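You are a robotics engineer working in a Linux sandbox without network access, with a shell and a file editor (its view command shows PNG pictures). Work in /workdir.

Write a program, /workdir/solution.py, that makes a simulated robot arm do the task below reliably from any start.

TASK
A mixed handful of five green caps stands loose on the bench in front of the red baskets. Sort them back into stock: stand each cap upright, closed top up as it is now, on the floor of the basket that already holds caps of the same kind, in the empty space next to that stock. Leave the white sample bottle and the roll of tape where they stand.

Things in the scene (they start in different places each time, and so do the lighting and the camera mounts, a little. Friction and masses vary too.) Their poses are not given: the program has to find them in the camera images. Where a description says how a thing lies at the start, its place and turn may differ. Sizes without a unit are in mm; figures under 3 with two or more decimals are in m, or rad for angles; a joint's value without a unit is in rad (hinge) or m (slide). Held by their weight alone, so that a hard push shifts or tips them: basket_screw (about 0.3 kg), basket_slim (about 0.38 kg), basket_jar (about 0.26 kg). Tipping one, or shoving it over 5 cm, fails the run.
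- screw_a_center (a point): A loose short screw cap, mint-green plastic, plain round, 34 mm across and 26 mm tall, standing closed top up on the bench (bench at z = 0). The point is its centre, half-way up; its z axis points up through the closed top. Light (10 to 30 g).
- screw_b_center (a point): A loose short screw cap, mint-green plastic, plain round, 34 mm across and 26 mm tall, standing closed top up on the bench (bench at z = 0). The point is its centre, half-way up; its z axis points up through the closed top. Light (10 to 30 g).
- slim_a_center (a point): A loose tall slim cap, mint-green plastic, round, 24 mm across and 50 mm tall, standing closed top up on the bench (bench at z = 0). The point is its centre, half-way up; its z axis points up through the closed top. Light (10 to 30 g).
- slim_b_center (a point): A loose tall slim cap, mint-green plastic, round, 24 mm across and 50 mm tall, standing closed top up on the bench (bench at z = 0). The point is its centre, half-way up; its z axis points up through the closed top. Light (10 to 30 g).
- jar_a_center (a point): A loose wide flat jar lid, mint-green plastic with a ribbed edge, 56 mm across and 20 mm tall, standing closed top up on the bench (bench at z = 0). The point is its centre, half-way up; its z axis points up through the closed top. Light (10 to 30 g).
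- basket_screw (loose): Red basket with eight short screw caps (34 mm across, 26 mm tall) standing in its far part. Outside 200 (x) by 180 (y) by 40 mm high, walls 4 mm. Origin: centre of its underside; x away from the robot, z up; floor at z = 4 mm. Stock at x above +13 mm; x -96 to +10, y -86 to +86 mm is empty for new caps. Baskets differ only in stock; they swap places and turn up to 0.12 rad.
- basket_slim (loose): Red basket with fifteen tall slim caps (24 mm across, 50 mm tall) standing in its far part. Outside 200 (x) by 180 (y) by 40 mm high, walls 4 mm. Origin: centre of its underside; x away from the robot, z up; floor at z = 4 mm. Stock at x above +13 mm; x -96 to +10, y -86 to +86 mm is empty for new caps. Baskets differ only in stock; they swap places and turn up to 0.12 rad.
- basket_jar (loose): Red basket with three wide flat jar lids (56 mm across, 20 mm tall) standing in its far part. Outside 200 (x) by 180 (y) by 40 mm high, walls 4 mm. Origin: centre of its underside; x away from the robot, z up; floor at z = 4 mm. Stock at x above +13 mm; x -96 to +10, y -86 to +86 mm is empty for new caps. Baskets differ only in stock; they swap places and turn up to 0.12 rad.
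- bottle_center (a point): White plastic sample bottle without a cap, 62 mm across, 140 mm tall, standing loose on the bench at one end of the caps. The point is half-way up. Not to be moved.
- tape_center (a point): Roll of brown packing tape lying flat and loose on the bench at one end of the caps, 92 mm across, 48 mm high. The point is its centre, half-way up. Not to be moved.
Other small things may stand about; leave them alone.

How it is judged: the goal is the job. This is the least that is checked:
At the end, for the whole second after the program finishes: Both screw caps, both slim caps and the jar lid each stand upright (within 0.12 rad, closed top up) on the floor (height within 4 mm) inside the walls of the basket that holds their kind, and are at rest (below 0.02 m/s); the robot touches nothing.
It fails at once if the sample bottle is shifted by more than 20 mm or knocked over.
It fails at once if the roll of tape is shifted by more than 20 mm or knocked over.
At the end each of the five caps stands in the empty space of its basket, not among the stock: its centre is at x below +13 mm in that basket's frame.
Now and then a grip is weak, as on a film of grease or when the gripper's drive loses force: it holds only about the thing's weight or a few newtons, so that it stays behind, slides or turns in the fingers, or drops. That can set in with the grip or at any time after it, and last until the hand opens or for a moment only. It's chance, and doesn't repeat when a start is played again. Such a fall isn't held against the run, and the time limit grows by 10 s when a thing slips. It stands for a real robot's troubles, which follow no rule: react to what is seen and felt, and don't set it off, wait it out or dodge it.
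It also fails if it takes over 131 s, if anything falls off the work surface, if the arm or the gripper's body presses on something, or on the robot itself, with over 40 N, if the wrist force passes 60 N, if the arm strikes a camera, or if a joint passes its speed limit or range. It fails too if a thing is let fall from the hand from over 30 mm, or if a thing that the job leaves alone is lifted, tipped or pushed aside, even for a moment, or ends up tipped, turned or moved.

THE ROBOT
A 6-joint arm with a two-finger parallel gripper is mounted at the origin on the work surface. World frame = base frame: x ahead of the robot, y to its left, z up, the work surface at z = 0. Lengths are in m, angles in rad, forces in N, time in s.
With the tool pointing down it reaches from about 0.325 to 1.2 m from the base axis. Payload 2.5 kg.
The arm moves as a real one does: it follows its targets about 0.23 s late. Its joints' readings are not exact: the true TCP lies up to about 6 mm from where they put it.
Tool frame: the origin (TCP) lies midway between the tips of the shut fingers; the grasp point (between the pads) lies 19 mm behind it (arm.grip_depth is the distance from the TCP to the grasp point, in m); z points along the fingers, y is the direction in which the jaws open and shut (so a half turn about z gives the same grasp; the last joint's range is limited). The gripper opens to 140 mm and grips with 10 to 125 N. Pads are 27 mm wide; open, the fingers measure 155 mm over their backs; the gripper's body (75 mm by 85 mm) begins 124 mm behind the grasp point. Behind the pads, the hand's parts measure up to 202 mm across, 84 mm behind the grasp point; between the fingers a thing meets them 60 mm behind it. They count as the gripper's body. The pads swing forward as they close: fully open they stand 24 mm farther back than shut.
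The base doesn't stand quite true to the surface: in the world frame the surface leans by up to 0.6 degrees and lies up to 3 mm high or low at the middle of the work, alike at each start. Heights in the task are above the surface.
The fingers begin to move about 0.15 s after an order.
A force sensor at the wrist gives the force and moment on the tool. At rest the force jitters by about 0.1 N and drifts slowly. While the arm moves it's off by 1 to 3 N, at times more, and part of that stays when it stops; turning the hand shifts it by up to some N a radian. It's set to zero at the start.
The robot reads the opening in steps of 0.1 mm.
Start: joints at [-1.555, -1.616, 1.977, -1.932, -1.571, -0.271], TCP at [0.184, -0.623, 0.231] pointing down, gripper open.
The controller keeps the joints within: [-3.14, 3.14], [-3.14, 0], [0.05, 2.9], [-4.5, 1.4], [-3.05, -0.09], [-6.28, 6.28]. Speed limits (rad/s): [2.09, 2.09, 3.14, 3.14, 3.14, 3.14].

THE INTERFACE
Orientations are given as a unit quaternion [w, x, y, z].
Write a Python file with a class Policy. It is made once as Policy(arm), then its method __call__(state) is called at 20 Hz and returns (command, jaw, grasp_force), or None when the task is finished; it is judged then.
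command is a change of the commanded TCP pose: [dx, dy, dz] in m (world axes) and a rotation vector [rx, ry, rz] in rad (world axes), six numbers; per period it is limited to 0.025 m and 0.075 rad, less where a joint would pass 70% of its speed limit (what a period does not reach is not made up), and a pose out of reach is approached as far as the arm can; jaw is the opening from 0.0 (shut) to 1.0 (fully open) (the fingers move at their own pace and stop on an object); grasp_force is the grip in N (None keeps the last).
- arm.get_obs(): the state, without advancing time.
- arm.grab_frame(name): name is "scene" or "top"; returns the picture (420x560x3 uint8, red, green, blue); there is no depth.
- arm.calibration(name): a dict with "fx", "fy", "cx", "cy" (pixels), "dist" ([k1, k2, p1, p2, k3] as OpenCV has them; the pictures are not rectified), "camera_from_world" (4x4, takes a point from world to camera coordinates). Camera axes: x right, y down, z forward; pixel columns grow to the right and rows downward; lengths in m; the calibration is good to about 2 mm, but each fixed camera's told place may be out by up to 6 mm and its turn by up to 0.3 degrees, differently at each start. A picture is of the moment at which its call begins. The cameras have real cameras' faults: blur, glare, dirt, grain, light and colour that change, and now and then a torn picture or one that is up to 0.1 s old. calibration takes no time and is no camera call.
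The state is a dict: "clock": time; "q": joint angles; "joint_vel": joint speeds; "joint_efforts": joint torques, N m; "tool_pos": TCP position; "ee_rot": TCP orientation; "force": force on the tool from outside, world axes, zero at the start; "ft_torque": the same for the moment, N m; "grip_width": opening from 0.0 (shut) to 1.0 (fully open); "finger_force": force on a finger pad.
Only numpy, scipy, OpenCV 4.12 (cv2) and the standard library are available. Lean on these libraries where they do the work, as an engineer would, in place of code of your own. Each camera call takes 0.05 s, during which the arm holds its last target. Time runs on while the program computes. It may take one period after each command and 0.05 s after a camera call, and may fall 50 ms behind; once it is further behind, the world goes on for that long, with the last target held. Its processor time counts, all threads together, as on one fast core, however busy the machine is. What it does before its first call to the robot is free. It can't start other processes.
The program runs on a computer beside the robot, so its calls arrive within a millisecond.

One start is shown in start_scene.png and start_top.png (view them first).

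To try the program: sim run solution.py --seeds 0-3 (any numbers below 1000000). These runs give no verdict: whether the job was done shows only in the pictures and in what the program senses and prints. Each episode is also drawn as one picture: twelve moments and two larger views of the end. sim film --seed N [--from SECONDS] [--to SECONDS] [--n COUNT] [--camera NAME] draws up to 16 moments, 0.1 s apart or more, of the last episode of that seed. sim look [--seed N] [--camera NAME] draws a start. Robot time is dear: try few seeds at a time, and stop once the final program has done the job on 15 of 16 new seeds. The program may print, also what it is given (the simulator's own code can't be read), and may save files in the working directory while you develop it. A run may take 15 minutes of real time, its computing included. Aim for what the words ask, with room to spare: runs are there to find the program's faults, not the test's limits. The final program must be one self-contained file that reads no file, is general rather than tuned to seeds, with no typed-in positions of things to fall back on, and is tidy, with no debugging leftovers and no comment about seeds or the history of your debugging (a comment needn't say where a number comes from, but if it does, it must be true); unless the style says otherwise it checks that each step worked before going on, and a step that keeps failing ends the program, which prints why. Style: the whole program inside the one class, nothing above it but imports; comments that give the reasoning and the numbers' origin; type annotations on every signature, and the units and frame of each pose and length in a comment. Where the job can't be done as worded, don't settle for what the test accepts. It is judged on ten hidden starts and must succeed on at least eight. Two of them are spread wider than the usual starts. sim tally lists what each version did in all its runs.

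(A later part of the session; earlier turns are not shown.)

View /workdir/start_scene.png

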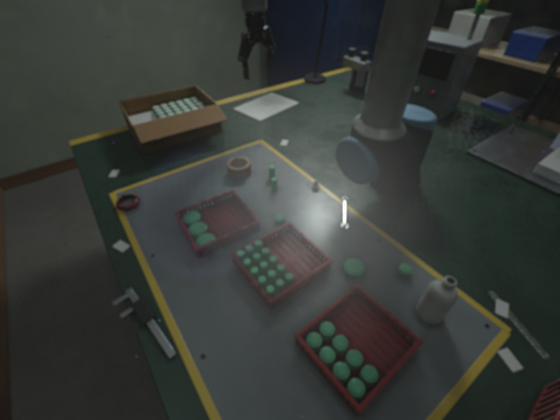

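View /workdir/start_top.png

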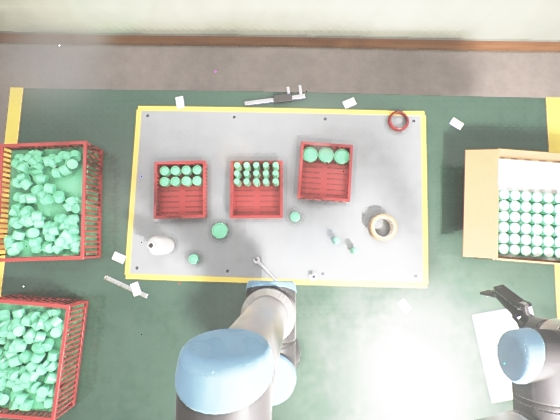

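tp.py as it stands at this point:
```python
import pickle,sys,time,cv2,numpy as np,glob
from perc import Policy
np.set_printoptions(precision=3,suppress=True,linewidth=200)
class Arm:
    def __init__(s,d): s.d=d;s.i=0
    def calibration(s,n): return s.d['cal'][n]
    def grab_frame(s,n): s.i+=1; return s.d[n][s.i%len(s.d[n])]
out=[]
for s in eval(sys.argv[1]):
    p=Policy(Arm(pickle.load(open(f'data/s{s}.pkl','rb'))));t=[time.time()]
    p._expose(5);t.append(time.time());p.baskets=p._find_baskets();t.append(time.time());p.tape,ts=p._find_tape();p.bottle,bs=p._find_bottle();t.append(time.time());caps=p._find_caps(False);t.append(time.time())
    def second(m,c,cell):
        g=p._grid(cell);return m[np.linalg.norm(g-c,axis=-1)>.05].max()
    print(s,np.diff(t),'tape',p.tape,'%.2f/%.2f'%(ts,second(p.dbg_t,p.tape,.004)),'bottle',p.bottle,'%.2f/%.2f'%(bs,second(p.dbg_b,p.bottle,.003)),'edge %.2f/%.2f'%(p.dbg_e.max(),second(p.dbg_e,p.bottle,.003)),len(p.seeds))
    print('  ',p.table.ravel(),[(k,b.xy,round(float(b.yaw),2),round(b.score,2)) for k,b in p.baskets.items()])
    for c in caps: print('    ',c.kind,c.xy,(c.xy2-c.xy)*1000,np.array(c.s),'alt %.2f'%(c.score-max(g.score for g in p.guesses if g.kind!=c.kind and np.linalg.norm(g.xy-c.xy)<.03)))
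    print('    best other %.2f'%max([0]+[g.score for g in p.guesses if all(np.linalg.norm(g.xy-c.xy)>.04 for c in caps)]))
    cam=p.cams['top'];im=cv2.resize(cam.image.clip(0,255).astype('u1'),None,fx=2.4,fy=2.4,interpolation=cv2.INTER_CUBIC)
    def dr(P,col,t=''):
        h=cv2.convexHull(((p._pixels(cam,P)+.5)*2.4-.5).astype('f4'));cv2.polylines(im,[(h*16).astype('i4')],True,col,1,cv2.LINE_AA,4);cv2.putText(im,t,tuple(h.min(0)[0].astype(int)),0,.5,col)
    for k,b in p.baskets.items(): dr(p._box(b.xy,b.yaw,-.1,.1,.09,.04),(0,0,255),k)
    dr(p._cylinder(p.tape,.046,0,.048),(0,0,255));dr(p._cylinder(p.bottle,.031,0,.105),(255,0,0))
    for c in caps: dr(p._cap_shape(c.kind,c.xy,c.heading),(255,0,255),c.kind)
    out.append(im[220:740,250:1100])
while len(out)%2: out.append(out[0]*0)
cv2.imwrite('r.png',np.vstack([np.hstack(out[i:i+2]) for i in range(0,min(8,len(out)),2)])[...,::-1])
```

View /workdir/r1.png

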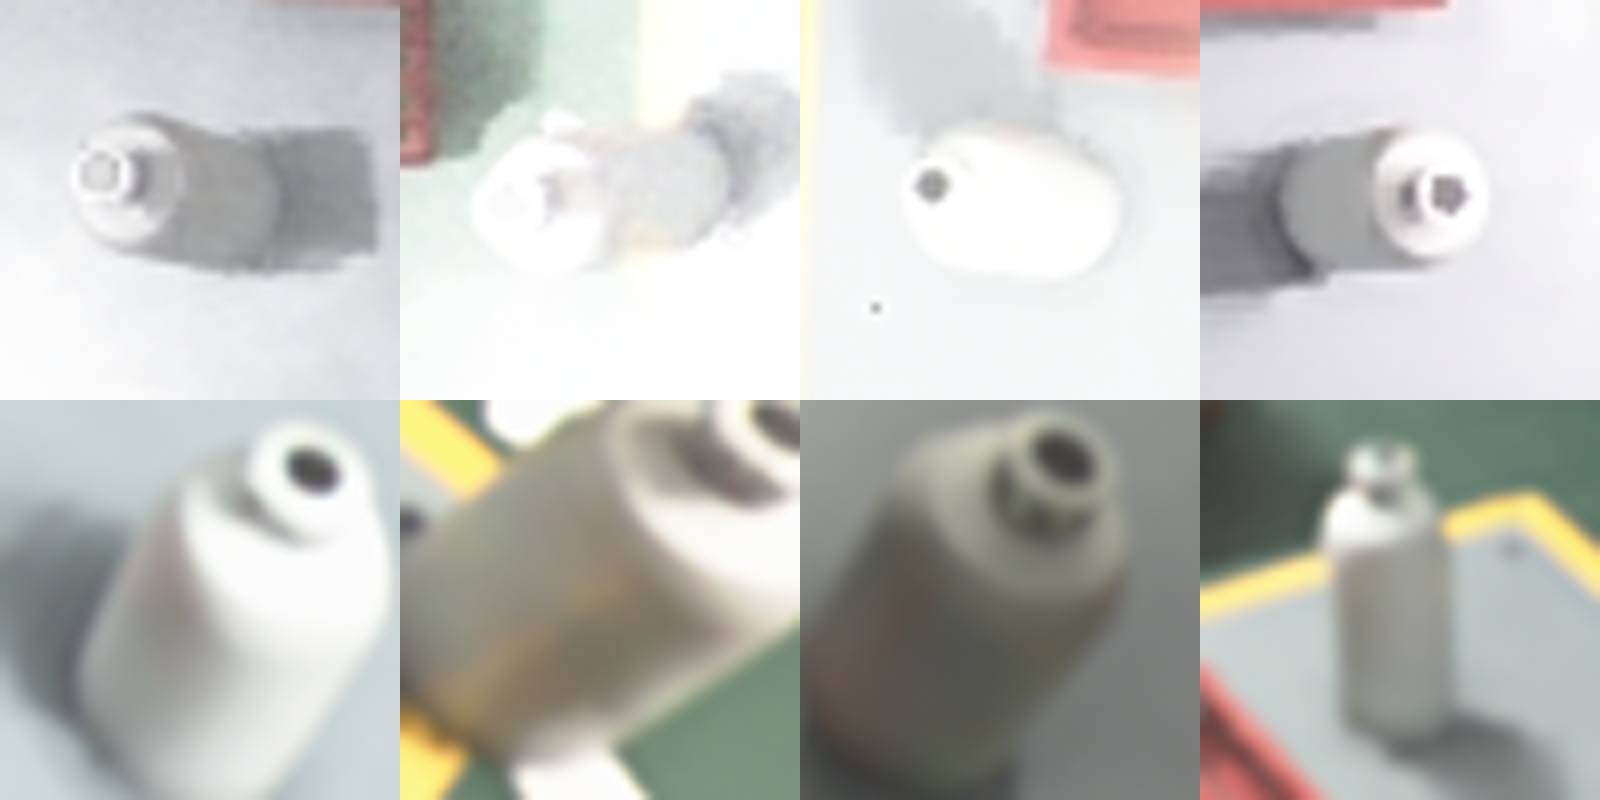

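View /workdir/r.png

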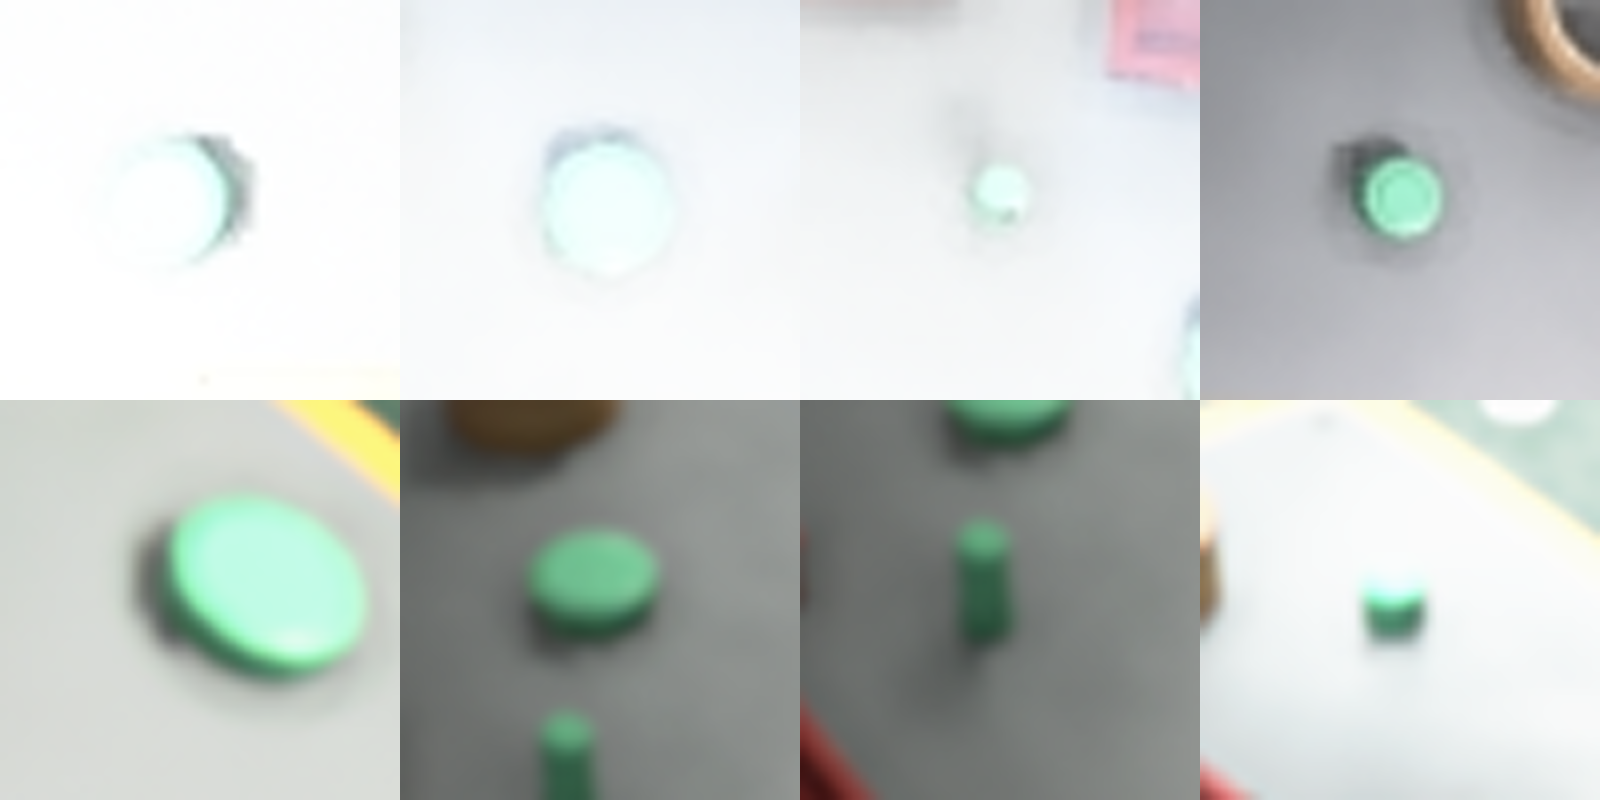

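```bash
cd /workdir; cat > solution.py <<'E'
from types import SimpleNamespace
from typing import Any, Callable, Generator, Optional

import cv2
import numpy as np
from scipy import optimize
from scipy.spatial.transform import Rotation


class Policy:
    """Sorts five loose caps into the baskets that hold their kind.

    The arm parks where it started, both cameras survey the bench, one cap is moved, and the
    survey is repeated, until every cap is seen standing in its basket.

    Lengths are in m, angles in rad, forces in N, times in s. There are two frames, a few mm apart:
    - map: the world as the top camera tells it, with z counted from the bench. All things seen,
      and all planning, are in this frame.
    - arm: the world as the joint readings tell it. It differs from the map by self.offset in xy
      (learned from where placed caps turn up) and by the bench's height in z (found by touch).
    A pose is [x, y, z, yaw, tilt] of the TCP. With tilt 0 the tool points down and its x axis has
    the heading yaw; a positive tilt turns it about the jaw axis so that the fingers point forward.
    """

    Steps = Generator[None, None, Any]  # a piece of the job: yields once per control period

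    # From the task's description.
    DT = 0.05
    SIZE = {"jar": (0.056, 0.020), "screw": (0.034, 0.026), "slim": (0.024, 0.050)}  # across, tall
    LOOSE = {"jar": 1, "screw": 2, "slim": 2}
    STOCK = {"jar": 3, "screw": 8, "slim": 15}
    BASKET = np.array([0.100, 0.090])  # half the outside, basket frame
    WALL, FLOOR, STOCK_X = 0.040, 0.004, 0.013  # basket frame
    STROKE = 0.140

    AREA = (0.20, 0.98, -0.64, 0.64)  # x and y range of the bench that is searched, map frame
    GRIP = 11.0  # ample for 30 g, yet a cap pressed on the floor slides before the wrist is hurt
    TIP_GAP = 0.005  # fingertips above the foot of a held cap: a deep grip survives some sliding
    LOW, HIGH = 0.060, 0.170  # travel heights: a cap's foot clears the walls by 15, the bottle by 25 mm
    ROOM = 0.020  # clearance that covers the cameras' and the arm's errors together
    CREEP = 0.0035  # m/s; contact stiffens by about 70 N/mm, and stopping takes two periods
    TRIES = 4

    def __init__(self, arm: Any) -> None:
        self.arm = arm
        self.cams = {name: self._camera(name) for name in ("top", "scene")}
        self.state = arm.get_obs()
        self.sent_pos, self.sent_rot = self._measured()  # the commanded pose, arm frame
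        self.pose = np.append(self.sent_pos, [self.sent_rot.as_euler("ZYX")[0], 0.0])  # arm frame
        self.park = self.pose.copy()  # here the arm hides none of the work
        self.opening = self.STROKE
        self.baskets: dict[str, SimpleNamespace] = {}
        self.caps: list[SimpleNamespace] = []
        self.bottle: Optional[np.ndarray] = None  # xy, map frame
        self.tape = np.zeros(2)  # xy, map frame
        self.offset = SimpleNamespace(mean=np.zeros(2), cov=np.eye(2) * 0.005 ** 2)
        # The bench in the arm frame: height, and slopes along x and y. The spreads allow for
        # the stated 3 mm and 0.6 degrees of the base plus the 6 mm of the joint readings.
        self.plane = SimpleNamespace(mean=np.zeros(3), cov=np.diag([0.0035, 0.007, 0.007]) ** 2)
        self.job = self._job()

    def __call__(self, state: dict) -> Optional[tuple[np.ndarray, float, float]]:
        self.state = state
        try:
            next(self.job)
        except StopIteration:
            return None
        except RuntimeError as why:
            print(f"Giving up at {state['clock']:.1f} s: {why}")
            return None
        # Cut the step to the controller's limits here, so that the commanded pose stays known.
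        shift = self.pose[:3] - self.sent_pos
        turn = (self._rotation(self.pose) * self.sent_rot.inv()).as_rotvec()
        shift *= 0.0245 / max(np.linalg.norm(shift), 0.0245)
        turn *= 0.074 / max(np.linalg.norm(turn), 0.074)
        self.sent_pos = self.sent_pos + shift
        self.sent_rot = Rotation.from_rotvec(turn) * self.sent_rot
        return np.append(shift, turn), self.opening / self.STROKE, self.GRIP

    # ------------------------------------------------------------------ the job

    def _job(self) -> Steps:
        self._survey()
        failures = dict.fromkeys(self.SIZE, 0)
        while todo := [cap for cap in self.caps if not self._is_home(cap)]:
            # The cap with most room goes first, which makes room for the others. Among equals
            # the widest does: it forgives most while the offset is still unknown.
            grasps = [self._plan_grasp(cap) for cap in todo]
            grasp = max(grasps, key=lambda g: g.merit + 0.05 * self.SIZE[g.cap.kind][0])
            kind = grasp.cap.kind
            placed = yield from self._transfer(grasp)
            yield from self._travel(self.park)
            self._look(grasp.cap, placed)
            if sum(not self._is_home(cap) for cap in self.caps) >= len(todo):
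                failures[kind] += 1
                print(f"{self.state['clock']:.1f} s: the {kind} cap is not in its place yet")
                if failures[kind] >= self.TRIES:
                    raise RuntimeError(f"{self.TRIES} tries to move a {kind} cap failed")
        print(f"{self.state['clock']:.1f} s: all five caps are seen standing in their baskets")

    def _transfer(self, grasp: SimpleNamespace) -> Steps:
        """Takes a cap to its basket. Returns a record of the placing if all of it felt right."""
        cap = grasp.cap
        if cap.heading is not None:
            raise RuntimeError("a cap lies on its side")
        yield from self._reach(grasp)
        slot = self._plan_slot(cap, grasp.pose[3])
        pick = self.pose.copy()
        for _ in range(self.TRIES):
            if not (yield from self._close(cap, pick)):
                yield from self._open(grasp.opening)
                return None
            end, firm = yield from self._carry(cap, grasp.pose, slot)
            if end is not grasp.pose:
                break
        if not firm:
            return None
        return SimpleNamespace(pick=pick, drop=self.pose.copy(), slot=slot)

    def _reach(self, grasp: SimpleNamespace) -> Steps:
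        """Brings the open fingers down around a cap, to the height at which they are to close."""
        pose, swing = grasp.pose, self._swing(grasp.opening)
        self.opening = grasp.opening
        yield from self._travel(self._to_arm(self._lifted(pose, self.LOW + 0.015)))
        yield from self._settle(0.006)
        doubt = self._bench(pose)[1]
        ground = self._ground(pose[:2])
        if doubt > 0.0013:
            above = self._to_arm(self._lifted(pose, ground + 3 * doubt - swing))
            yield from self._move(above, 0.2)
            touched = yield from self._creep(7 * doubt)
            if touched is None:
                raise RuntimeError("the fingertips found no bench beside the cap")
            self._learn_bench(pose, touched + swing - ground)
        yield from self._move(self._to_arm(pose), 0.2, 0.0015)

    def _close(self, cap: SimpleNamespace, pose: np.ndarray) -> Steps:
        """Grips at pose (arm frame). Returns whether the opening is that of the cap."""
        yield from self._move(pose, 0.1, 0.0015)
        # Closing gently lets the first pad slide the cap to the middle without knocking it over.
        yield from self._slide_jaws(self.SIZE[cap.kind][0] - 0.008, 0.1)
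        self.opening = 0.0
        for _ in range(8):
            yield
            if not self._weak():
                break
        return abs(self._width() - self.SIZE[cap.kind][0]) < 0.004

    def _open(self, opening: float) -> Steps:
        yield from self._slide_jaws(opening, 0.08)
        for _ in range(20):
            if self._width() > opening - 0.002:
                return
            yield
        raise RuntimeError("the hand does not open")

    def _carry(self, cap: SimpleNamespace, start: np.ndarray, goal: np.ndarray) -> Steps:
        """Carries the held cap from start to goal (map frame), sets it down and lets go.

        If the grip is felt to weaken, the cap is set down at the nearest free spot of the way.
        Returns the pose where it was left (None if it fell) and whether the grip was firm throughout.
        """
        width = self.SIZE[cap.kind][0]
        way = self._plan_route(start, goal, self.LOW, width, cap)
        # A slim cap that lands upright at over 0.29 m/s has the energy to roll over its edge.
        speed = 0.22 if cap.kind == "slim" else 0.30
        end = goal
        firm = yield from self._follow([self._to_arm(way[0])], 0.2, self._weak)
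        if firm:
            firm = yield from self._follow(self._to_arm(way), speed, self._weak)
        else:
            end = start
        if not firm:
            print(f"{self.state['clock']:.1f} s: weak grip on the {cap.kind} cap")
        if end is start:
            yield from self._halt()
        elif not firm:
            end, rest = self._plan_refuge(cap, way, start, goal)
            yield from self._follow(self._to_arm(rest), speed, lambda: self._lost(cap))
        yield from self._settle(0.004)
        landed, firm = yield from self._set_down(cap, end, firm)
        if not landed:
            print(f"{self.state['clock']:.1f} s: the {cap.kind} cap slipped out")
            return None, False
        yield from self._open(width + 0.012)
        return end, firm

    def _set_down(self, cap: SimpleNamespace, pose: np.ndarray, firm: bool) -> Steps:
        """Lowers the held cap at pose (map frame) until it is felt to stand.

        Returns whether it does, and whether the grip is still firm.
        """
        doubt = self._bench(pose)[1]
        hover = self._to_arm(self._lifted(pose, pose[2] + max(2 * doubt, 0.002)))
        # While the tips are above this height (arm frame) a sliding cap can get out from between
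        # them, and they would shut and come down on its top: so a weak grip is lowered slowly.
        exposed = hover[2] + self.SIZE[cap.kind][1] + 0.005
        rest = self.state["force"][2]

        def pressed() -> bool:  # the force reading is off by up to 3 N or so while moving
            return self.state["force"][2] - rest > 7.0

        def risky() -> bool:
            return self._weak() and self.state["tool_pos"][2] > exposed

        if self._lost(cap):
            return False, False
        quick = firm or self.pose[2] < exposed
        arrived = quick and (yield from self._descend(hover, 0.13, lambda: pressed() or risky() or self._lost(cap)))
        if not arrived and not self._lost(cap):
            firm = False
            yield from self._descend(hover, 0.035, lambda: pressed() or self._lost(cap))
        if self._lost(cap):
            return False, False
        # A weakly held cap gives no force: it slides back up until the tips meet the floor.
        touched = yield from self._creep(self.pose[2] - hover[2] + 5 * doubt + self.TIP_GAP + 0.003)
        if touched is None:
            raise RuntimeError(f"no floor was felt under the {cap.kind} cap")
        firm = firm and not self._weak()
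        if firm:
            self._learn_bench(pose, touched - pose[2])
        yield from self._move(self._lifted(self.pose, touched + 0.0005), 0.1, 0.001)
        return not self._lost(cap), firm

    def _is_home(self, cap: SimpleNamespace) -> bool:
        basket = self.baskets[cap.kind]
        x = ((cap.xy - basket.xy) @ self._turn(basket.yaw))[0]
        return cap.heading is None and self._basket_gap(basket, cap.xy) < -0.008 and x < self.STOCK_X - 0.008

    # ------------------------------------------------------------------ map frame to arm frame

    @staticmethod
    def _update(belief: SimpleNamespace, rows: np.ndarray, seen: np.ndarray, noise: float) -> None:
        """Kalman update with seen = rows @ state + noise."""
        gain = belief.cov @ rows.T @ np.linalg.inv(rows @ belief.cov @ rows.T + noise ** 2 * np.eye(len(rows)))
        belief.mean = belief.mean + gain @ (seen - rows @ belief.mean)
        belief.cov = belief.cov - gain @ rows @ belief.cov

    def _plane_row(self, pose: np.ndarray) -> np.ndarray:
        middle = np.mean(np.reshape(self.AREA, (2, 2)), axis=1)
        return np.append(1.0, pose[:2] - middle)

    def _bench(self, pose: np.ndarray) -> tuple[float, float]:
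        """The bench's height (arm frame) below a pose, and its standard deviation."""
        row = self._plane_row(pose)
        return row @ self.plane.mean, np.sqrt(row @ self.plane.cov @ row + 0.0005 ** 2)

    def _learn_bench(self, pose: np.ndarray, height: float) -> None:
        self._update(self.plane, self._plane_row(pose)[None], np.array([height]), 0.0008)

    def _learn_offset(self, placed: SimpleNamespace, was: np.ndarray, now: np.ndarray) -> None:
        """Learns the offset from where a cap was seen before and after a move (xy, map frame).

        The jaws centre the cap along their own axis; across it, the cap keeps the error it was
        picked with, which turns with the hand.
        """
        before, after = (self._turn(pose[3])[:, 0] for pose in (placed.pick, placed.drop))
        kept = np.outer(after, before)
        seen = now - placed.drop[:2] - kept @ (was - placed.pick[:2])
        self._update(self.offset, kept - np.eye(2), seen, 0.0035)

    def _to_arm(self, poses: np.ndarray) -> np.ndarray:
        """One pose or several, from the map frame to the arm frame."""
        height = np.apply_along_axis(self._plane_row, -1, poses) @ self.plane.mean
        moved = np.array(poses, float)
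        moved[..., :2] += self.offset.mean
        moved[..., 2] += height
        return moved

    def _to_map(self, pose: np.ndarray) -> np.ndarray:
        return 2 * pose - self._to_arm(pose)

    # ------------------------------------------------------------------ motion (arm frame)

    @staticmethod
    def _rotation(poses: np.ndarray) -> Rotation:
        return Rotation.from_euler("ZXY", np.insert(poses[..., 3:], 1, np.pi, axis=-1))

    @staticmethod
    def _lifted(pose: np.ndarray, z: float) -> np.ndarray:
        """The pose with its height replaced, in the same frame."""
        return np.array([pose[0], pose[1], z, pose[3], pose[4]])

    @staticmethod
    def _swing(opening: float) -> float:
        """How far the tips stand behind the TCP: 100 mm links, giving the stated 24 mm when open."""
        return 0.1 * (np.cos(0.049) - np.sqrt(1 - (opening / 0.2 - 0.049) ** 2))

    def _measured(self) -> tuple[np.ndarray, Rotation]:
        return np.array(self.state["tool_pos"]), Rotation.from_quat(self.state["ee_rot"], scalar_first=True)

    def _width(self) -> float:
        return self.state["grip_width"] * self.STROKE

    def _weak(self) -> bool:
        return self.state["finger_force"] < 0.65 * self.GRIP

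    def _lost(self, cap: SimpleNamespace) -> bool:
        return self._width() < self.SIZE[cap.kind][0] - 0.003

    def _slide_jaws(self, opening: float, speed: float) -> Steps:
        start = self._width()
        for self.opening in np.linspace(start, opening, int(abs(opening - start) / speed / self.DT) + 2)[1:]:
            yield

    def _follow(self, poses: Any, speed: float, alarm: Callable[[], bool] = lambda: False) -> Steps:
        """Runs through the poses with a trapezoid of speed. Returns False if the alarm cut it short."""
        path = np.vstack([self.pose, poses])
        step = np.diff(path, axis=0)
        # 1.2 rad/s of the hand plus 0.9 rad/s about the base stay under 70 % of the joints' limits.
        spans = np.max([np.linalg.norm(step[:, :3], axis=1) / speed, np.linalg.norm(step[:, 3:], axis=1) / 1.2,
                        np.abs(np.diff(np.arctan2(path[:, 1], path[:, 0]))) / 0.9], axis=0)
        times = np.append(0.0, np.cumsum(spans + 1e-9))
        cruise = int(times[-1] / self.DT) + 1
        ramp = min(6, cruise)
        for time in np.convolve(np.ones(cruise), np.ones(ramp)).cumsum() * times[-1] / cruise / ramp:
            if alarm():
                return False
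            self.pose = np.array([np.interp(time, times, column) for column in path.T])
            yield
        return True

    def _settle(self, tolerance: float, alarm: Callable[[], bool] = lambda: False) -> Steps:
        """Waits for the arm to catch up. Returns False if the alarm cut it short."""
        for period in range(60):
            if alarm():
                return False
            pos, rot = self._measured()
            askew = (rot * self._rotation(self.pose).inv()).magnitude()
            if np.linalg.norm(pos - self.pose[:3]) < tolerance and askew < 10 * tolerance + 0.005:
                return True
            if period == 25:  # the lag is long past: the controller dropped a part of some command
                self.sent_pos, self.sent_rot = pos, rot
            yield
        raise RuntimeError(f"the arm does not get to {self.pose.round(3)}")

    def _move(self, pose: np.ndarray, speed: float, tolerance: float = 0.0007) -> Steps:
        yield from self._follow([pose], speed)
        yield from self._settle(tolerance)

    def _halt(self, rise: float = 0.0) -> Steps:
        """Stops sooner than the lag would, by calling the target back to where the arm is."""
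        self.pose = self._lifted(self.pose, self.state["tool_pos"][2] + rise)
        yield

    def _descend(self, pose: np.ndarray, speed: float, alarm: Callable[[], bool]) -> Steps:
        """Goes down to the pose. If the alarm sounds, backs off instead and returns False."""
        if (yield from self._follow([pose], speed, alarm)) and (yield from self._settle(0.0007, alarm)):
            return True
        yield from self._halt(0.008)
        yield from self._settle(0.002)
        return False

    def _creep(self, depth: float) -> Steps:
        """Feels its way down by at most depth. Returns the TCP's height at contact, or None."""
        forces = [self.state["force"][2]]
        for _ in range(int(depth / self.CREEP / self.DT) + 1):
            self.pose = self._lifted(self.pose, self.pose[2] - self.CREEP * self.DT)
            yield
            if self.state["force"][2] - np.median(forces[-20:]) > 2.5:
                touched = self.state["tool_pos"][2]
                yield from self._halt(0.004)
                return touched
            forces.append(self.state["force"][2])
        return None

    def _travel(self, goal: np.ndarray) -> Steps:
        """Takes the empty hand straight up and then over to goal (arm frame)."""
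        start = self._to_map(self.pose)
        way = self._plan_route(start, self._to_map(goal), self.LOW + 0.025, max(self.opening, self._width()), None)
        yield from self._follow([self._to_arm(way[0])], 0.35)
        if self.state["tool_pos"][2] < self.pose[2] - 0.02:
            yield from self._settle(0.02)
        yield from self._follow(self._to_arm(way), 0.47)
        yield from self._settle(0.02)

    # ------------------------------------------------------------------ planning (map frame)

    def _ground(self, xy: np.ndarray) -> float:
        """The height of what a cap at xy stands on."""
        return self.FLOOR if any(self._basket_gap(b, xy) < 0 for b in self.baskets.values()) else 0.0

    def _obstacles(self, skip: Optional[SimpleNamespace]) -> np.ndarray:
        """Points on the upper edges and sides of everything on the bench but the cap skip."""
        points = [self._bottle_shape(), self._cylinder(self.bottle, 0.031, 0.06, 0.085),
                  self._cylinder(self.tape, 0.046, 0.024, 0.048)]
        u, one = np.linspace(-1, 1, 21), np.ones(21)
        rim = np.vstack([np.column_stack(side) for side in ((u, one), (u, -one), (one, u), (-one, u))])
        stock = np.dstack(np.meshgrid(np.linspace(self.STOCK_X, 0.096, 5), u[::2] * 0.086)).reshape(-1, 2)
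        for kind, basket in self.baskets.items():
            turn = self._turn(basket.yaw).T
            points.append(self._at(basket.xy + rim * (self.BASKET - 0.002) @ turn, self.WALL))
            points.append(self._at(basket.xy + stock @ turn, self.FLOOR + self.SIZE[kind][1]))
        points += [self._cap_shape(cap.kind, cap.xy, cap.heading) for cap in self.caps if cap is not skip]
        return np.vstack(points)

    def _room(self, points: np.ndarray, poses: np.ndarray, opening: float, load: float = 0.0) -> np.ndarray:
        """For each pose, the gap between the points and the hand, holding a thing load across.

        The hand is three boxes (fingers, linkage, body), each running on backwards without end,
        so that the gap also holds for the way in along the tool's axis.
        """
        reach = 0.2 + np.abs(poses[:, 4]).max() / 2
        near = ((points[:, :2] > poses[:, :2].min(0) - reach) & (points[:, :2] < poses[:, :2].max(0) + reach)).all(1)
        local = (points[near] - poses[:, None, :3]) @ self._rotation(poses).as_matrix()
        x, y, back = np.abs(local[..., 0]), np.abs(local[..., 1]), -local[..., 2]
        boxes = ((0.0135, opening / 2 + 0.008, -1.0), (0.020, max(opening / 2 + 0.031, 0.065), 0.070),
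                 (0.038, 0.065, 0.143))  # half thickness, half width, start behind the TCP
        gaps = [np.sqrt(np.maximum(x - hx, 0) ** 2 + np.maximum(y - hy, 0) ** 2 + np.maximum(z - back, 0) ** 2)
                for hx, hy, z in boxes]
        gaps.append(np.hypot(x, y) - load / 2)
        return np.min(gaps, axis=(0, 2), initial=1.0)

    def _yaws(self, near: float) -> np.ndarray:
        """Half a turn of headings around near; kept close to the start's, far from the wrist's stops."""
        middle = np.clip(near, self.park[3] - np.pi / 2, self.park[3] + np.pi / 2)
        return middle + np.linspace(-np.pi / 2, np.pi / 2, 25)

    def _plan_grasp(self, cap: SimpleNamespace) -> SimpleNamespace:
        """The heading, opening and sideways shift that leave most room around the fingers."""
        width = self.SIZE[cap.kind][0]
        points = self._obstacles(cap)
        z = self._ground(cap.xy) + self.TIP_GAP - self._swing(width)
        yaws = self._yaws(self.pose[3])
        along, across = np.column_stack([np.cos(yaws), np.sin(yaws)]), np.column_stack([-np.sin(yaws), np.cos(yaws)])
        options = []
        for margin in (0.022, 0.016, 0.011, 0.007):  # between each pad and the cap
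            prints = [cap.xy + side * (width / 2 + margin + 0.004) * across + end * along
                      for side in (-1, 1) for end in (-0.012, 0.0, 0.012)]
            litter = self._sample(self.cams["top"], self.litter, self._at(np.array(prints), 0.005)).max(0)
            for shift in (0.0, -0.007, 0.007):
                poses = np.column_stack([self._at(cap.xy + shift * along, z), yaws, 0 * yaws])
                room = self._room(points, poses, width + 2 * margin)
                merit = (np.minimum(room, margin) + 0.05 * np.minimum(room, 0.04) - 0.4 * abs(shift)
                         - 0.005 * litter - 0.0005 * np.abs(yaws - self.pose[3]))
                best = merit.argmax()
                options.append(SimpleNamespace(cap=cap, pose=poses[best], opening=width + 2 * margin,
                                               room=room[best], merit=merit[best]))
        return max(options, key=lambda option: option.merit)

    def _plan_slot(self, cap: SimpleNamespace, yaw: float) -> np.ndarray:
        """The pose at which to let go of the cap: in the empty space, with room for its fellow."""
        basket, width = self.baskets[cap.kind], self.SIZE[cap.kind][0]
        z = self.FLOOR + self.TIP_GAP - self._swing(width)
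        aside = 0.040 if self.LOOSE[cap.kind] > 1 else 0.0
        spots = np.dstack(np.meshgrid([-0.042, -0.030, -0.054], [0.0, -0.04, 0.04, -0.055, 0.055])).reshape(-1, 2)
        astray = np.hypot(spots[:, 0] + 0.042, np.abs(spots[:, 1]) - aside)  # spots are in the basket frame
        yaws = self._yaws(yaw)
        poses = np.array([[*(basket.xy + self._turn(basket.yaw) @ spot), z, a, 0.0] for spot in spots for a in yaws])
        room = self._room(self._obstacles(cap), poses, width + 0.012, width)
        turn = np.abs(poses[:, 3] - yaw)
        # Only a turn between picking and placing shows the offset across the jaws.
        curious = 0.002 * np.minimum(turn, 1.2) * (np.trace(self.offset.cov) > 0.004 ** 2)
        best = np.argmax(np.minimum(room, self.ROOM) - 0.25 * np.repeat(astray, len(yaws)) - 0.0005 * turn + curious)
        if room[best] < 0.005:
            raise RuntimeError(f"there is no room in the {cap.kind} basket")
        return poses[best]

    def _plan_route(self, start: np.ndarray, goal: np.ndarray, height: float, opening: float,
                    cap: Optional[SimpleNamespace]) -> np.ndarray:
        """Poses along an arc from above start to above goal, at least height up.

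        A cap is carried low and, as far as can be, over bare bench, where a fall does least harm.
        Only if no arc gets around the bottle does the way lead over it.
        """
        points = self._obstacles(cap)
        load = opening if cap else 0.0
        u = np.linspace(0, 1, 25)[:, None]
        chord = goal[:2] - start[:2]
        normal = self._turn(np.pi / 2) @ chord / max(np.linalg.norm(chord), 1e-6)
        for z in (height, self.HIGH):
            ends = np.array([self._lifted(pose, max(z, pose[2])) for pose in (start, goal)])
            tall = points[points[:, 2] > z - 0.017]
            needed = min(1.5 * self.ROOM, self._room(tall, ends, opening, load).min() - 0.002)
            ways = []
            for along in (0.0, -0.3, 0.3):
                for aside in np.linspace(-0.36, 0.36, 13):
                    way = ends[0] + u * (ends[1] - ends[0])
                    way[:, :2] += 2 * u * (1 - u) * (along * chord + aside * normal)
                    steps = np.linalg.norm(np.diff(way[:, :2], axis=0), axis=1)
                    risk = self._over_things(cap, way[1:, :2]) if cap else 0.0
                    radii = np.linalg.norm(way[:, :2], axis=1)
                    if radii.min() > min(0.42, radii[0], radii[-1]) - 0.02:  # stay clear of the base
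                        ways.append((np.sum(steps * (1 + 3 * risk)), way))
            for _, way in sorted(ways, key=lambda entry: entry[0]):
                if self._room(tall, way, opening, load).min() >= needed:
                    return way
        raise RuntimeError("there is no free way for the hand")

    def _over_things(self, cap: SimpleNamespace, xy: np.ndarray) -> np.ndarray:
        """For each xy, whether the cap would hit something, or a wrong basket, if it fell there."""
        margin = self.SIZE[cap.kind][0] / 2 + 0.012
        discs = [(self.tape, 0.046)] + [(c.xy, self.SIZE[c.kind][0] / 2) for c in self.caps if c is not cap]
        over = [np.linalg.norm(xy - centre, axis=1) < radius + margin for centre, radius in discs]
        for kind, basket in self.baskets.items():
            gap = self._basket_gap(basket, xy)
            empty = (gap < -margin) & (((xy - basket.xy) @ self._turn(basket.yaw))[:, 0] < self.STOCK_X - margin)
            over.append((gap < margin) & ~(empty & (kind == cap.kind)))
        return np.any(over, axis=0)

    def _plan_refuge(self, cap: SimpleNamespace, way: np.ndarray, start: np.ndarray,
                     goal: np.ndarray) -> tuple[np.ndarray, np.ndarray]:
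        """The nearest pose under the way at which the cap can be set down, and the way to above it."""
        width = self.SIZE[cap.kind][0]
        below = np.array([self._lifted(pose, self.TIP_GAP - self._swing(width)) for pose in way])
        free = self._room(self._obstacles(cap), below, width + 0.012, width) > 0.015
        free &= [self._ground(pose[:2]) == 0 for pose in way]
        free[[0, -1]] = True
        distance = np.linalg.norm(way[:, :2] - self._to_map(self.pose)[:2], axis=1)
        here, there = distance.argmin(), np.where(free, distance, np.inf).argmin()
        rest = way[here:there + 1] if there >= here else way[there:here + 1][::-1]
        return {0: start.copy(), len(way) - 1: goal}.get(there, below[there]), rest

    # ------------------------------------------------------------------ geometry (map frame)

    @staticmethod
    def _turn(yaw: float) -> np.ndarray:
        return np.array([[np.cos(yaw), -np.sin(yaw)], [np.sin(yaw), np.cos(yaw)]])

    @staticmethod
    def _at(xy: np.ndarray, z: Any) -> np.ndarray:
        return np.concatenate([xy, np.broadcast_to(z, xy.shape[:-1])[..., None]], axis=-1)

    def _grid(self, cell: float) -> np.ndarray:
        x0, x1, y0, y1 = self.AREA
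        return np.dstack(np.meshgrid(np.arange(x0, x1, cell), np.arange(y0, y1, cell), indexing="ij"))

    def _cylinder(self, xy: np.ndarray, radius: float, low: float, high: float) -> np.ndarray:
        angles = np.linspace(0, 2 * np.pi, 20, endpoint=False)
        ring = xy + radius * np.column_stack([np.cos(angles), np.sin(angles)])
        return np.vstack([self._at(ring, low), self._at(ring, high)])

    def _box(self, xy: np.ndarray, yaw: float, near: float, height: float) -> np.ndarray:
        """The corners of a basket's part beyond x = near (basket frame)."""
        far, half = self.BASKET
        corners = xy + np.array([[near, -half], [near, half], [far, half], [far, -half]]) @ self._turn(yaw).T
        return np.vstack([self._at(corners, 0.0), self._at(corners, height)])

    def _bottle_shape(self) -> np.ndarray:
        """Body and neck; the shoulder's height and the neck's radius are read off the pictures."""
        return np.vstack([self._cylinder(self.bottle, 0.031, 0.0, 0.11), self._cylinder(self.bottle, 0.016, 0.12, 0.14)])

    def _cap_shape(self, kind: str, xy: np.ndarray, heading: Optional[float]) -> np.ndarray:
        """Points on both rims of a cap: standing (heading None), or lying with its axis that way."""
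        width, height = self.SIZE[kind]
        ground = self._ground(xy)
        if heading is None:
            return self._cylinder(xy, width / 2, ground, ground + height)
        body = self._cylinder(np.zeros(2), width / 2, -height / 2, height / 2)
        return self._at(xy + body[:, [2, 0]] @ self._turn(heading).T, body[:, 1] + ground + width / 2)

    def _basket_gap(self, basket: SimpleNamespace, xy: np.ndarray) -> np.ndarray:
        """The distance from xy to the basket's outside; negative within."""
        beyond = np.abs((xy - basket.xy) @ self._turn(basket.yaw)) - self.BASKET
        return np.linalg.norm(np.maximum(beyond, 0), axis=-1) + np.minimum(beyond.max(-1), 0)

    def _before_baskets(self, xy: np.ndarray, margin: float) -> np.ndarray:
        """Whether xy is on the robot's side of the row of baskets, and margin clear of each."""
        row = max(basket.xy[0] for basket in self.baskets.values())
        return np.all([self._basket_gap(b, xy) > margin for b in self.baskets.values()], axis=0) & (xy[..., 0] < row)

    # ------------------------------------------------------------------ cameras

    def _camera(self, name: str) -> SimpleNamespace:
        """A pinhole model for undistorted pictures: matrix takes the map to pixels, eye is its place."""
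        told = self.arm.calibration(name)
        lens = np.array([[told["fx"], 0, told["cx"]], [0, told["fy"], told["cy"]], [0, 0, 1.0]])
        pose = np.asarray(told["camera_from_world"])
        maps = cv2.initUndistortRectifyMap(lens, np.asarray(told["dist"]), None, lens, (560, 420), cv2.CV_32FC1)
        return SimpleNamespace(name=name, matrix=lens @ pose[:3], eye=-pose[:3, :3].T @ pose[:3, 3], maps=maps)

    @staticmethod
    def _pixels(cam: SimpleNamespace, points: np.ndarray) -> np.ndarray:
        scaled = points @ cam.matrix[:, :3].T + cam.matrix[:, 3]
        return scaled[..., :2] / scaled[..., 2:]

    @staticmethod
    def _on_plane(cam: SimpleNamespace, pixel: np.ndarray, z: float) -> np.ndarray:
        ray = np.linalg.solve(cam.matrix[:, :3], np.append(pixel, 1.0))
        return (cam.eye + ray * (z - cam.eye[2]) / ray[2])[:2]

    def _sample(self, cam: SimpleNamespace, image: np.ndarray, points: np.ndarray) -> np.ndarray:
        """The image's values at a two-dimensional array of points."""
        where = self._pixels(cam, points).astype(np.float32)
        return cv2.remap(image, where, None, cv2.INTER_LINEAR, borderMode=cv2.BORDER_REPLICATE)

    def _photo(self, cam: SimpleNamespace, frames: int) -> np.ndarray:
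        """An undistorted picture. Leaving out each pixel's extremes gets rid of a torn or old frame."""
        stack = np.array([self.arm.grab_frame(cam.name) for _ in range(frames)])
        image = (stack.sum(0, dtype=np.float32) - stack.max(0) - stack.min(0)) / (frames - 2)
        return cv2.remap(image, *cam.maps, cv2.INTER_CUBIC)

    def _expose(self, frames: int) -> None:
        """Takes both pictures, balances them on the grey mat and splits them into the things' colours."""
        for cam in self.cams.values():
            image = self._photo(cam, frames)
            mat = self._sample(cam, image, self._at(self._grid(0.02)[4:-6, 6:-6], 0.0)).reshape(-1, 3)
            tint = np.median(mat / (mat.mean(1, keepdims=True) + 1), axis=0)
            burnt = np.clip((image.min(2, keepdims=True) - 200) / 55, 0, 1)  # clipped white has no tint
            cam.image = (image * 150 / np.median(mat) / (tint + burnt * (1 - tint))).astype(np.float32)
            r, g, b = cv2.split(cam.image)
            mint = np.clip(np.minimum(g - r, 4 * (g - b) + 80), 0, None)  # green, but not the arm's blue
            # Against a red floor, g - r eats into a cap's edge; g - b is nil on red as on grey.
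            cam.green = np.maximum(mint, np.minimum(1.2 * (g - b), cv2.dilate(mint, np.ones((3, 3)))))
            cam.red = np.clip(np.minimum(r - g, 2 * (r - g) - 2 * (g - b)), 0, None)
            cam.brown = np.clip(np.minimum(r - b, 2 * (g - b)), 0, None)
            cam.grey = (r + g + b) / 3

    def _outline(self, cam: SimpleNamespace, points: np.ndarray, corner: np.ndarray, shape: tuple) -> np.ndarray:
        """The share of each pixel that the points' hull covers, in a window starting at corner."""
        hull = cv2.convexHull((self._pixels(cam, points) - corner).astype(np.float32))
        fine = np.zeros((4 * shape[0], 4 * shape[1]), np.uint8)
        cv2.fillConvexPoly(fine, np.round((4 * hull + 1.5) * 16).astype(np.int32), 255, cv2.LINE_8, 4)
        return cv2.resize(fine, shape[::-1], interpolation=cv2.INTER_AREA).astype(np.float32) / 255

    def _match(self, cam: SimpleNamespace, feature: np.ndarray, points: np.ndarray, reach: int,
               hidden: Optional[np.ndarray] = None, rim: bool = False) -> tuple[float, np.ndarray]:
        """Slides a body's silhouette up to reach pixels over a feature image.

        Returns the best score (1 is perfect) and the body's shift in xy. hidden is a body in front
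        of it; with rim, only the step across the silhouette's edge counts, not what is inside.
        """
        pixels = self._pixels(cam, points)
        corner = np.floor(pixels.min(0)).astype(int) - 4
        w, h = (int(n) for n in np.ceil(pixels.max(0)) + 5 - corner)
        shape = self._outline(cam, points, corner, (h, w))
        if hidden is not None:
            shape *= 1 - self._outline(cam, hidden, corner, (h, w))
        if shape.sum() < 8:
            return 0.0, np.zeros(2)
        shape = cv2.GaussianBlur(shape, (0, 0), 0.7)
        patch = cv2.getRectSubPix(feature, (w + 2 * reach, h + 2 * reach), tuple(corner + [(w - 1) / 2, (h - 1) / 2]))
        if rim:
            shape -= cv2.GaussianBlur(shape, (0, 0), 2.5, borderType=cv2.BORDER_CONSTANT)
            fit = cv2.matchTemplate(patch, shape - shape.mean(), cv2.TM_CCORR) / (np.abs(shape).sum() / 2)
        else:
            fit = cv2.matchTemplate(patch, shape, cv2.TM_CCOEFF_NORMED)
        _, score, _, (u, v) = cv2.minMaxLoc(fit[1:-1, 1:-1])
        shift = np.array([u + self._vertex(*fit[v + 1, u:u + 3]), v + self._vertex(*fit[v:v + 3, u + 1])]) + 1 - reach
        centre = points.mean(0)
        return score, self._on_plane(cam, self._pixels(cam, centre) + shift, centre[2]) - centre[:2]

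    @staticmethod
    def _vertex(left: float, middle: float, right: float) -> float:
        """Where the parabola through three neighbouring scores peaks, in pixels from the middle."""
        return float(np.clip(0.5 * (right - left) / max(2 * middle - left - right, 1e-6), -1, 1))

    # ------------------------------------------------------------------ finding things (map frame)

    def _survey(self) -> None:
        """The first look: finds everything, and shifts the scene camera to agree with the top one."""
        for _ in range(self.TRIES):
            self._expose(5)
            self.baskets = self._find_baskets()
            self.caps = self._find_caps(None) if self.baskets else []
            if len(self.caps) == sum(self.LOOSE.values()):
                break
        else:
            raise RuntimeError("three baskets and five loose caps are not all to be seen")
        apart = np.average([cap.apart for cap in self.caps], axis=0, weights=[1 / cap.blur for cap in self.caps])
        scene = self.cams["scene"]
        scene.matrix[:, 3] += scene.matrix[:, :2] @ apart
        scene.eye[:2] -= apart
        self.offset.mean = 0.35 * apart  # the truth lies between the two; the oblique view counts less
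        self.tape = self._find_tape()
        self.bottle = self._find_bottle()
        self.litter = self._find_litter()
        self.caps = self._find_caps(None)

    def _look(self, handled: SimpleNamespace, placed: Optional[SimpleNamespace]) -> None:
        """Finds the caps anew after one was handled, and learns from where that one stands now."""
        others = [cap for cap in self.caps if cap is not handled]
        for attempt in range(self.TRIES):
            self._expose(3 + attempt)
            self.caps = self._find_caps(others)
            if len(self.caps) == sum(self.LOOSE.values()):
                break
        else:
            raise RuntimeError("a cap is not to be seen: it may have fallen among the stock")
        if placed:
            cap = min(self.caps, key=lambda c: np.linalg.norm(c.xy - placed.slot[:2]))
            if cap.heading is None and np.linalg.norm(cap.xy - placed.slot[:2]) < 0.025:
                self._learn_offset(placed, handled.xy, cap.xy)

    def _find_baskets(self) -> dict[str, SimpleNamespace]:
        """The baskets' poses by the kind they hold; empty if they are not plainly seen."""
        cam, grid = self.cams["top"], self._grid(0.005)
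        red, green = np.clip((cam.red - 8) / 40, 0, 1), np.clip((cam.green - 12) / 25, 0, 1)
        solid = np.maximum(red, green * cv2.dilate(red, np.ones((17, 17))))
        solid = cv2.morphologyEx(solid, cv2.MORPH_CLOSE, np.ones((3, 3)))
        plan = self._sample(cam, solid + 0.5 * red, self._at(grid, self.WALL / 2))
        cover = cv2.blur(plan, (35, 39), borderType=cv2.BORDER_CONSTANT)  # a basket's footprint, in cells
        found = []
        for _ in self.SIZE:
            xy, yaw = grid[np.unravel_index(cover.argmax(), cover.shape)], 0.0
            cover[(np.abs(grid - xy) < 0.17).all(-1)] = -1
            for step in (0.04, 0.01):
                fits = [(*self._match(cam, solid, self._box(xy, a, -self.BASKET[0], self.WALL), 14, rim=True), a)
                        for a in yaw + step * np.arange(-7, 8)]
                score, shift, yaw = max(fits, key=lambda fit: fit[0])
                xy = xy + shift
            if score < 0.25:
                return {}
            found.append(SimpleNamespace(xy=xy, yaw=yaw))
        likeness = [[self._stock_likeness(basket, kind) for basket in found] for kind in self.SIZE]
        order = optimize.linear_sum_assignment(likeness, maximize=True)[1]
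        return {kind: found[i] for kind, i in zip(self.SIZE, order)}

    def _stock_likeness(self, basket: SimpleNamespace, kind: str) -> float:
        """How well the basket's far part shows as many discs of that size as the kind's stock has."""
        cam, (width, height), cell = self.cams["top"], self.SIZE[kind], 0.002
        local = np.dstack(np.meshgrid(np.arange(-0.015, 0.115, cell), np.arange(-0.106, 0.107, cell), indexing="ij"))
        tops = self._at(basket.xy + local @ self._turn(basket.yaw).T, self.FLOOR + height)
        view = self._sample(cam, cam.image[..., 1] + cam.green, tops)
        radii = self._radii(width / 2 + 0.006, cell)
        disc = np.clip((width / 2 - radii) / 0.004 + 0.5, 0, 1)
        mask = (radii < width / 2 + 0.006).astype(np.float32)
        fit = np.nan_to_num(cv2.matchTemplate(view, disc, cv2.TM_CCOEFF_NORMED, mask=mask), posinf=0.0)
        peaks = []
        for _ in range(self.STOCK[kind]):
            _, best, _, where = cv2.minMaxLoc(fit)
            peaks.append(best)
            cv2.circle(fit, where, int(0.9 * width / cell), 0.0, -1)
        return float(np.mean(peaks))

    @staticmethod
    def _radii(extent: float, cell: float) -> np.ndarray:
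        """Each cell's distance from the middle of a square kernel."""
        n = round(extent / cell)
        return (cell * np.hypot(*np.mgrid[-n:n + 1, -n:n + 1])).astype(np.float32)

    def _find_tape(self) -> np.ndarray:
        """The place where both cameras see a brown ring at the height of the roll's upper face."""
        grid, radii = self._grid(0.004), self._radii(0.06, 0.004)
        ring = ((radii > 0.034) & (radii < 0.046)).astype(np.float32)
        score = np.zeros(grid.shape[:2])
        for cam, weight in zip(self.cams.values(), (1.0, 0.6)):
            plan = self._sample(cam, np.sqrt(cam.brown + 4), self._at(grid, 0.044))
            score += weight * cv2.matchTemplate(np.pad(plan, len(ring) // 2, "edge"), ring, cv2.TM_CCOEFF_NORMED)
        score *= self._before_baskets(grid, 0.035)
        return grid[np.unravel_index(score.argmax(), score.shape)]

    def _find_bottle(self) -> np.ndarray:
        """White on grey has no colour to go by: this looks for the body's edges and the dark mouth."""
        grid, radii = self._grid(0.0025), self._radii(0.015, 0.0025)
        hole, lip = (radii < 0.0055).astype(np.float32), ((radii > 0.0105) & (radii < 0.013)).astype(np.uint8)
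        allowed = self._before_baskets(grid, 0.025) & (np.linalg.norm(grid - self.tape, axis=-1) > 0.2)
        coarse = grid[::2, ::2][allowed[::2, ::2]]
        # Spots on the silhouette, by angle from the line of sight and height: sides, foot, shoulder.
        angle, z = np.array([(side * np.pi / 2, z) for side in (-1, 1) for z in (0.01, 0.04, 0.07, 0.10)]
                            + [(a, 0.004) for a in (2.2, 2.8, 3.5, 4.1)] + [(a, 0.104) for a in (-1, -0.7, 0.7, 1)]).T
        edges, mouth = np.zeros(allowed[::2, ::2].shape), np.zeros(allowed.shape)
        for cam in self.cams.values():
            plan = self._sample(cam, cam.grey, self._at(grid, 0.139))
            dark = np.tanh(np.clip(cv2.erode(plan, lip) - cv2.filter2D(plan, -1, hole / hole.sum()), 0, None) / 30)
            mouth += cv2.GaussianBlur(cv2.dilate(dark, np.ones((3, 3))), (0, 0), 1.0)
            facing = np.arctan2(*(coarse - cam.eye[:2]).T[::-1])[:, None] + angle
            normal = np.dstack([np.cos(facing), np.sin(facing)])
            smooth = cv2.GaussianBlur(cam.image, (0, 0), 0.6)
            inner, outer = (self._sample(cam, smooth, self._at(coarse[:, None] + radius * normal, z))
                            for radius in (0.025, 0.037))
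            white = np.clip(1.5 - np.ptp(inner, axis=-1) / 30, 0, 1) * np.clip(inner.mean(-1) / 50 - 1, 0, 1)
            edges[allowed[::2, ::2]] += (white * np.tanh(np.abs(inner - outer).max(-1) / 25)).mean(1)
        score = (cv2.resize(edges, allowed.shape[::-1]) + 0.6 * mouth) * allowed
        self.dbg=score
        return grid[np.unravel_index(score.argmax(), score.shape)]

    def _find_litter(self) -> np.ndarray:
        """An image (top camera, 0 to 1) of unknown small things: too bright or dark for a shadow."""
        cam = self.cams["top"]
        ratio = cam.grey / (cv2.medianBlur(np.clip(cam.grey, 0, 255).astype(np.uint8), 25) + 1.0)
        odd = ((ratio > 1.25) | (ratio < 0.35) | (cam.red > 30)) & (cv2.dilate(cam.green, np.ones((5, 5))) < 30)
        return cv2.dilate(cv2.medianBlur(odd.astype(np.float32), 3), np.ones((5, 5)))

    def _green_spots(self) -> list[np.ndarray]:
        """Places where either camera sees a patch of green of a cap's size, apart from the stock."""
        grid, spots = self._grid(0.004), []
        for cam in self.cams.values():
            if not hasattr(cam, "free") or self.bottle is None:
                cam.free = 1 - np.max([self._outline(cam, self._box(b.xy, b.yaw, self.STOCK_X, self.FLOOR + self.SIZE[k][1]),
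                                                     np.zeros(2), cam.green.shape) for k, b in self.baskets.items()], axis=0)
            cam.loose = cam.green * cam.free
            plan = self._sample(cam, cam.loose, self._at(grid, 0.022))
            broad = cv2.morphologyEx(cv2.GaussianBlur(plan, (0, 0), 1.0), cv2.MORPH_OPEN, np.ones((19, 19)))
            blob = cv2.GaussianBlur(plan, (0, 0), 2.5) - broad
            peak = (blob == cv2.dilate(blob, np.ones((7, 7)))) & (blob > 8) & (np.abs(grid[..., 1]) < 0.58)
            for xy in grid[peak][np.argsort(-blob[peak])[:10]]:
                if all(np.linalg.norm(xy - spot) > 0.02 for spot in spots):
                    spots.append(xy)
        return spots

    def _fit_cap(self, kind: str, xy: np.ndarray, heading: Optional[float]) -> SimpleNamespace:
        """Fits one guess at a cap near xy to both pictures; glare may blind either, so the better leads."""
        shape, scores, places = self._cap_shape(kind, xy, heading), [], []
        for cam in self.cams.values():
            behind = self.bottle is not None and np.linalg.norm(xy - cam.eye[:2]) > np.linalg.norm(self.bottle - cam.eye[:2])
            score, shift = self._match(cam, cam.loose, shape, 6, self._bottle_shape() if behind else None)
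            scores.append(score)
            places.append(xy + shift)
        blur = (1.02 - np.array(scores)) ** 2 * [1, 6]  # relative variances; the oblique view is the poorer
        return SimpleNamespace(kind=kind, heading=heading, xy=np.average(places, axis=0, weights=1 / blur),
                               score=0.4 * max(scores) + 0.38 * scores[0] + 0.22 * scores[1],
                               apart=places[1] - places[0], blur=blur.sum(), s=scores)

    def _find_caps(self, untouched: Optional[list[SimpleNamespace]]) -> list[SimpleNamespace]:
        """The loose caps. At the start (untouched None) all stand; later one that has moved may lie."""
        guesses = []
        for xy in self._green_spots():
            standing = [self._fit_cap(kind, xy, None) for kind in self.SIZE]
            guesses += standing
        self.guesses=guesses
        caps = []
        for guess in sorted(guesses, key=lambda g: -g.score):
            wanted = sum(cap.kind == guess.kind for cap in caps) < self.LOOSE[guess.kind]
            if wanted and guess.score > 0.68 and all(np.linalg.norm(guess.xy - cap.xy) > 0.022 for cap in caps):
                caps.append(guess)
        return caps
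E
cat > tp.py <<'E'
import pickle,sys,time,cv2,numpy as np,glob
from solution import Policy
np.set_printoptions(precision=3,suppress=True,linewidth=200)
class Arm:
    def __init__(s,d): s.d=d;s.i=0
    def get_obs(s): return pickle.load(open('data/s0.pkl','rb'))['st']
    def calibration(s,n): return s.d['cal'][n]
    def grab_frame(s,n): s.i+=1; return s.d[n][s.i%len(s.d[n])]
def draw(p):
    cam=p.cams['top'];im=cv2.resize(cam.image.clip(0,255).astype('u1'),None,fx=2.2,fy=2.2,interpolation=cv2.INTER_CUBIC)
    def dr(P,col,t=''):
        h=cv2.convexHull(((p._pixels(cam,P)+.5)*2.2-.5).astype('f4'));cv2.polylines(im,[(h*16).astype('i4')],True,col,1,cv2.LINE_AA,4);cv2.putText(im,t,tuple(h.min(0)[0].astype(int)),0,.5,col)
    for k,b in p.baskets.items(): dr(p._box(b.xy,b.yaw,-.1,.04),(0,0,255),k)
    dr(p._cylinder(p.tape,.046,0,.048),(0,0,255));dr(p._bottle_shape(),(255,0,0))
    for c in p.caps: dr(p._cap_shape(c.kind,c.xy,c.heading),(255,0,255),c.kind)
    return im,dr,cam
if __name__=='__main__':
  out=[]
  for s in eval(sys.argv[1]):
    p=Policy(Arm(pickle.load(open(f'data/s{s}.pkl','rb'))));t=time.process_time();p._survey();t=time.process_time()-t
    sec=''
    if hasattr(p,'dbg'): sec='%.2f/%.2f'%(p.dbg.max(),p.dbg[np.linalg.norm(p._grid(.0025)-p.bottle,axis=-1)>.05].max())
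    other=max([0]+[p._fit_cap(k,xy,None).score for xy in p._green_spots() for k in p.SIZE if all(np.linalg.norm(xy-c.xy)>.05 for c in p.caps)])
    im,dr,cam=draw(p);rooms=[];t2=time.process_time()
    for c in p.caps:
        g=p._plan_grasp(c);sl=p._plan_slot(c,g.pose[3]);w=p._plan_route(g.pose,sl,p.LOW,p.SIZE[c.kind][0],c);rooms.append((round(g.room*1000),round((g.opening-p.SIZE[c.kind][0])*500),round(w[0,2]*100)))
        cv2.polylines(im,[((p._pixels(cam,w[:,:3]*[1,1,0.3])+.5)*2.2).astype('i4')],False,(0,0,0))
        for ps,o in((g.pose,g.opening),(sl,p.SIZE[c.kind][0]+.012)):
          for sg in(-1,1): dr(p._at(ps[:2]+np.array([[x,sg*(o/2+y)] for x in(-.0135,.0135) for y in(0,.008)])@p._turn(ps[3]).T,.02),(0,0,0))
    print(s,'%.2f %.2f'%(t,time.process_time()-t2),p.bottle,sec,'caps',np.array([c.score for c in p.caps]),'other %.2f'%other,rooms)
    out.append(im[200:680,180:1050])
  while len(out)%2: out.append(out[0]*0)
  out=out[-8:]
  cv2.imwrite('r.png',np.vstack([np.hstack(out[i:i+2]) for i in range(0,len(out),2)])[...,::-1])
E
OMP_NUM_THREADS=1 python3 tp.py "[1,3,4,6,7,8,10,14,15,0,2,5,9,11,12,13]"
```

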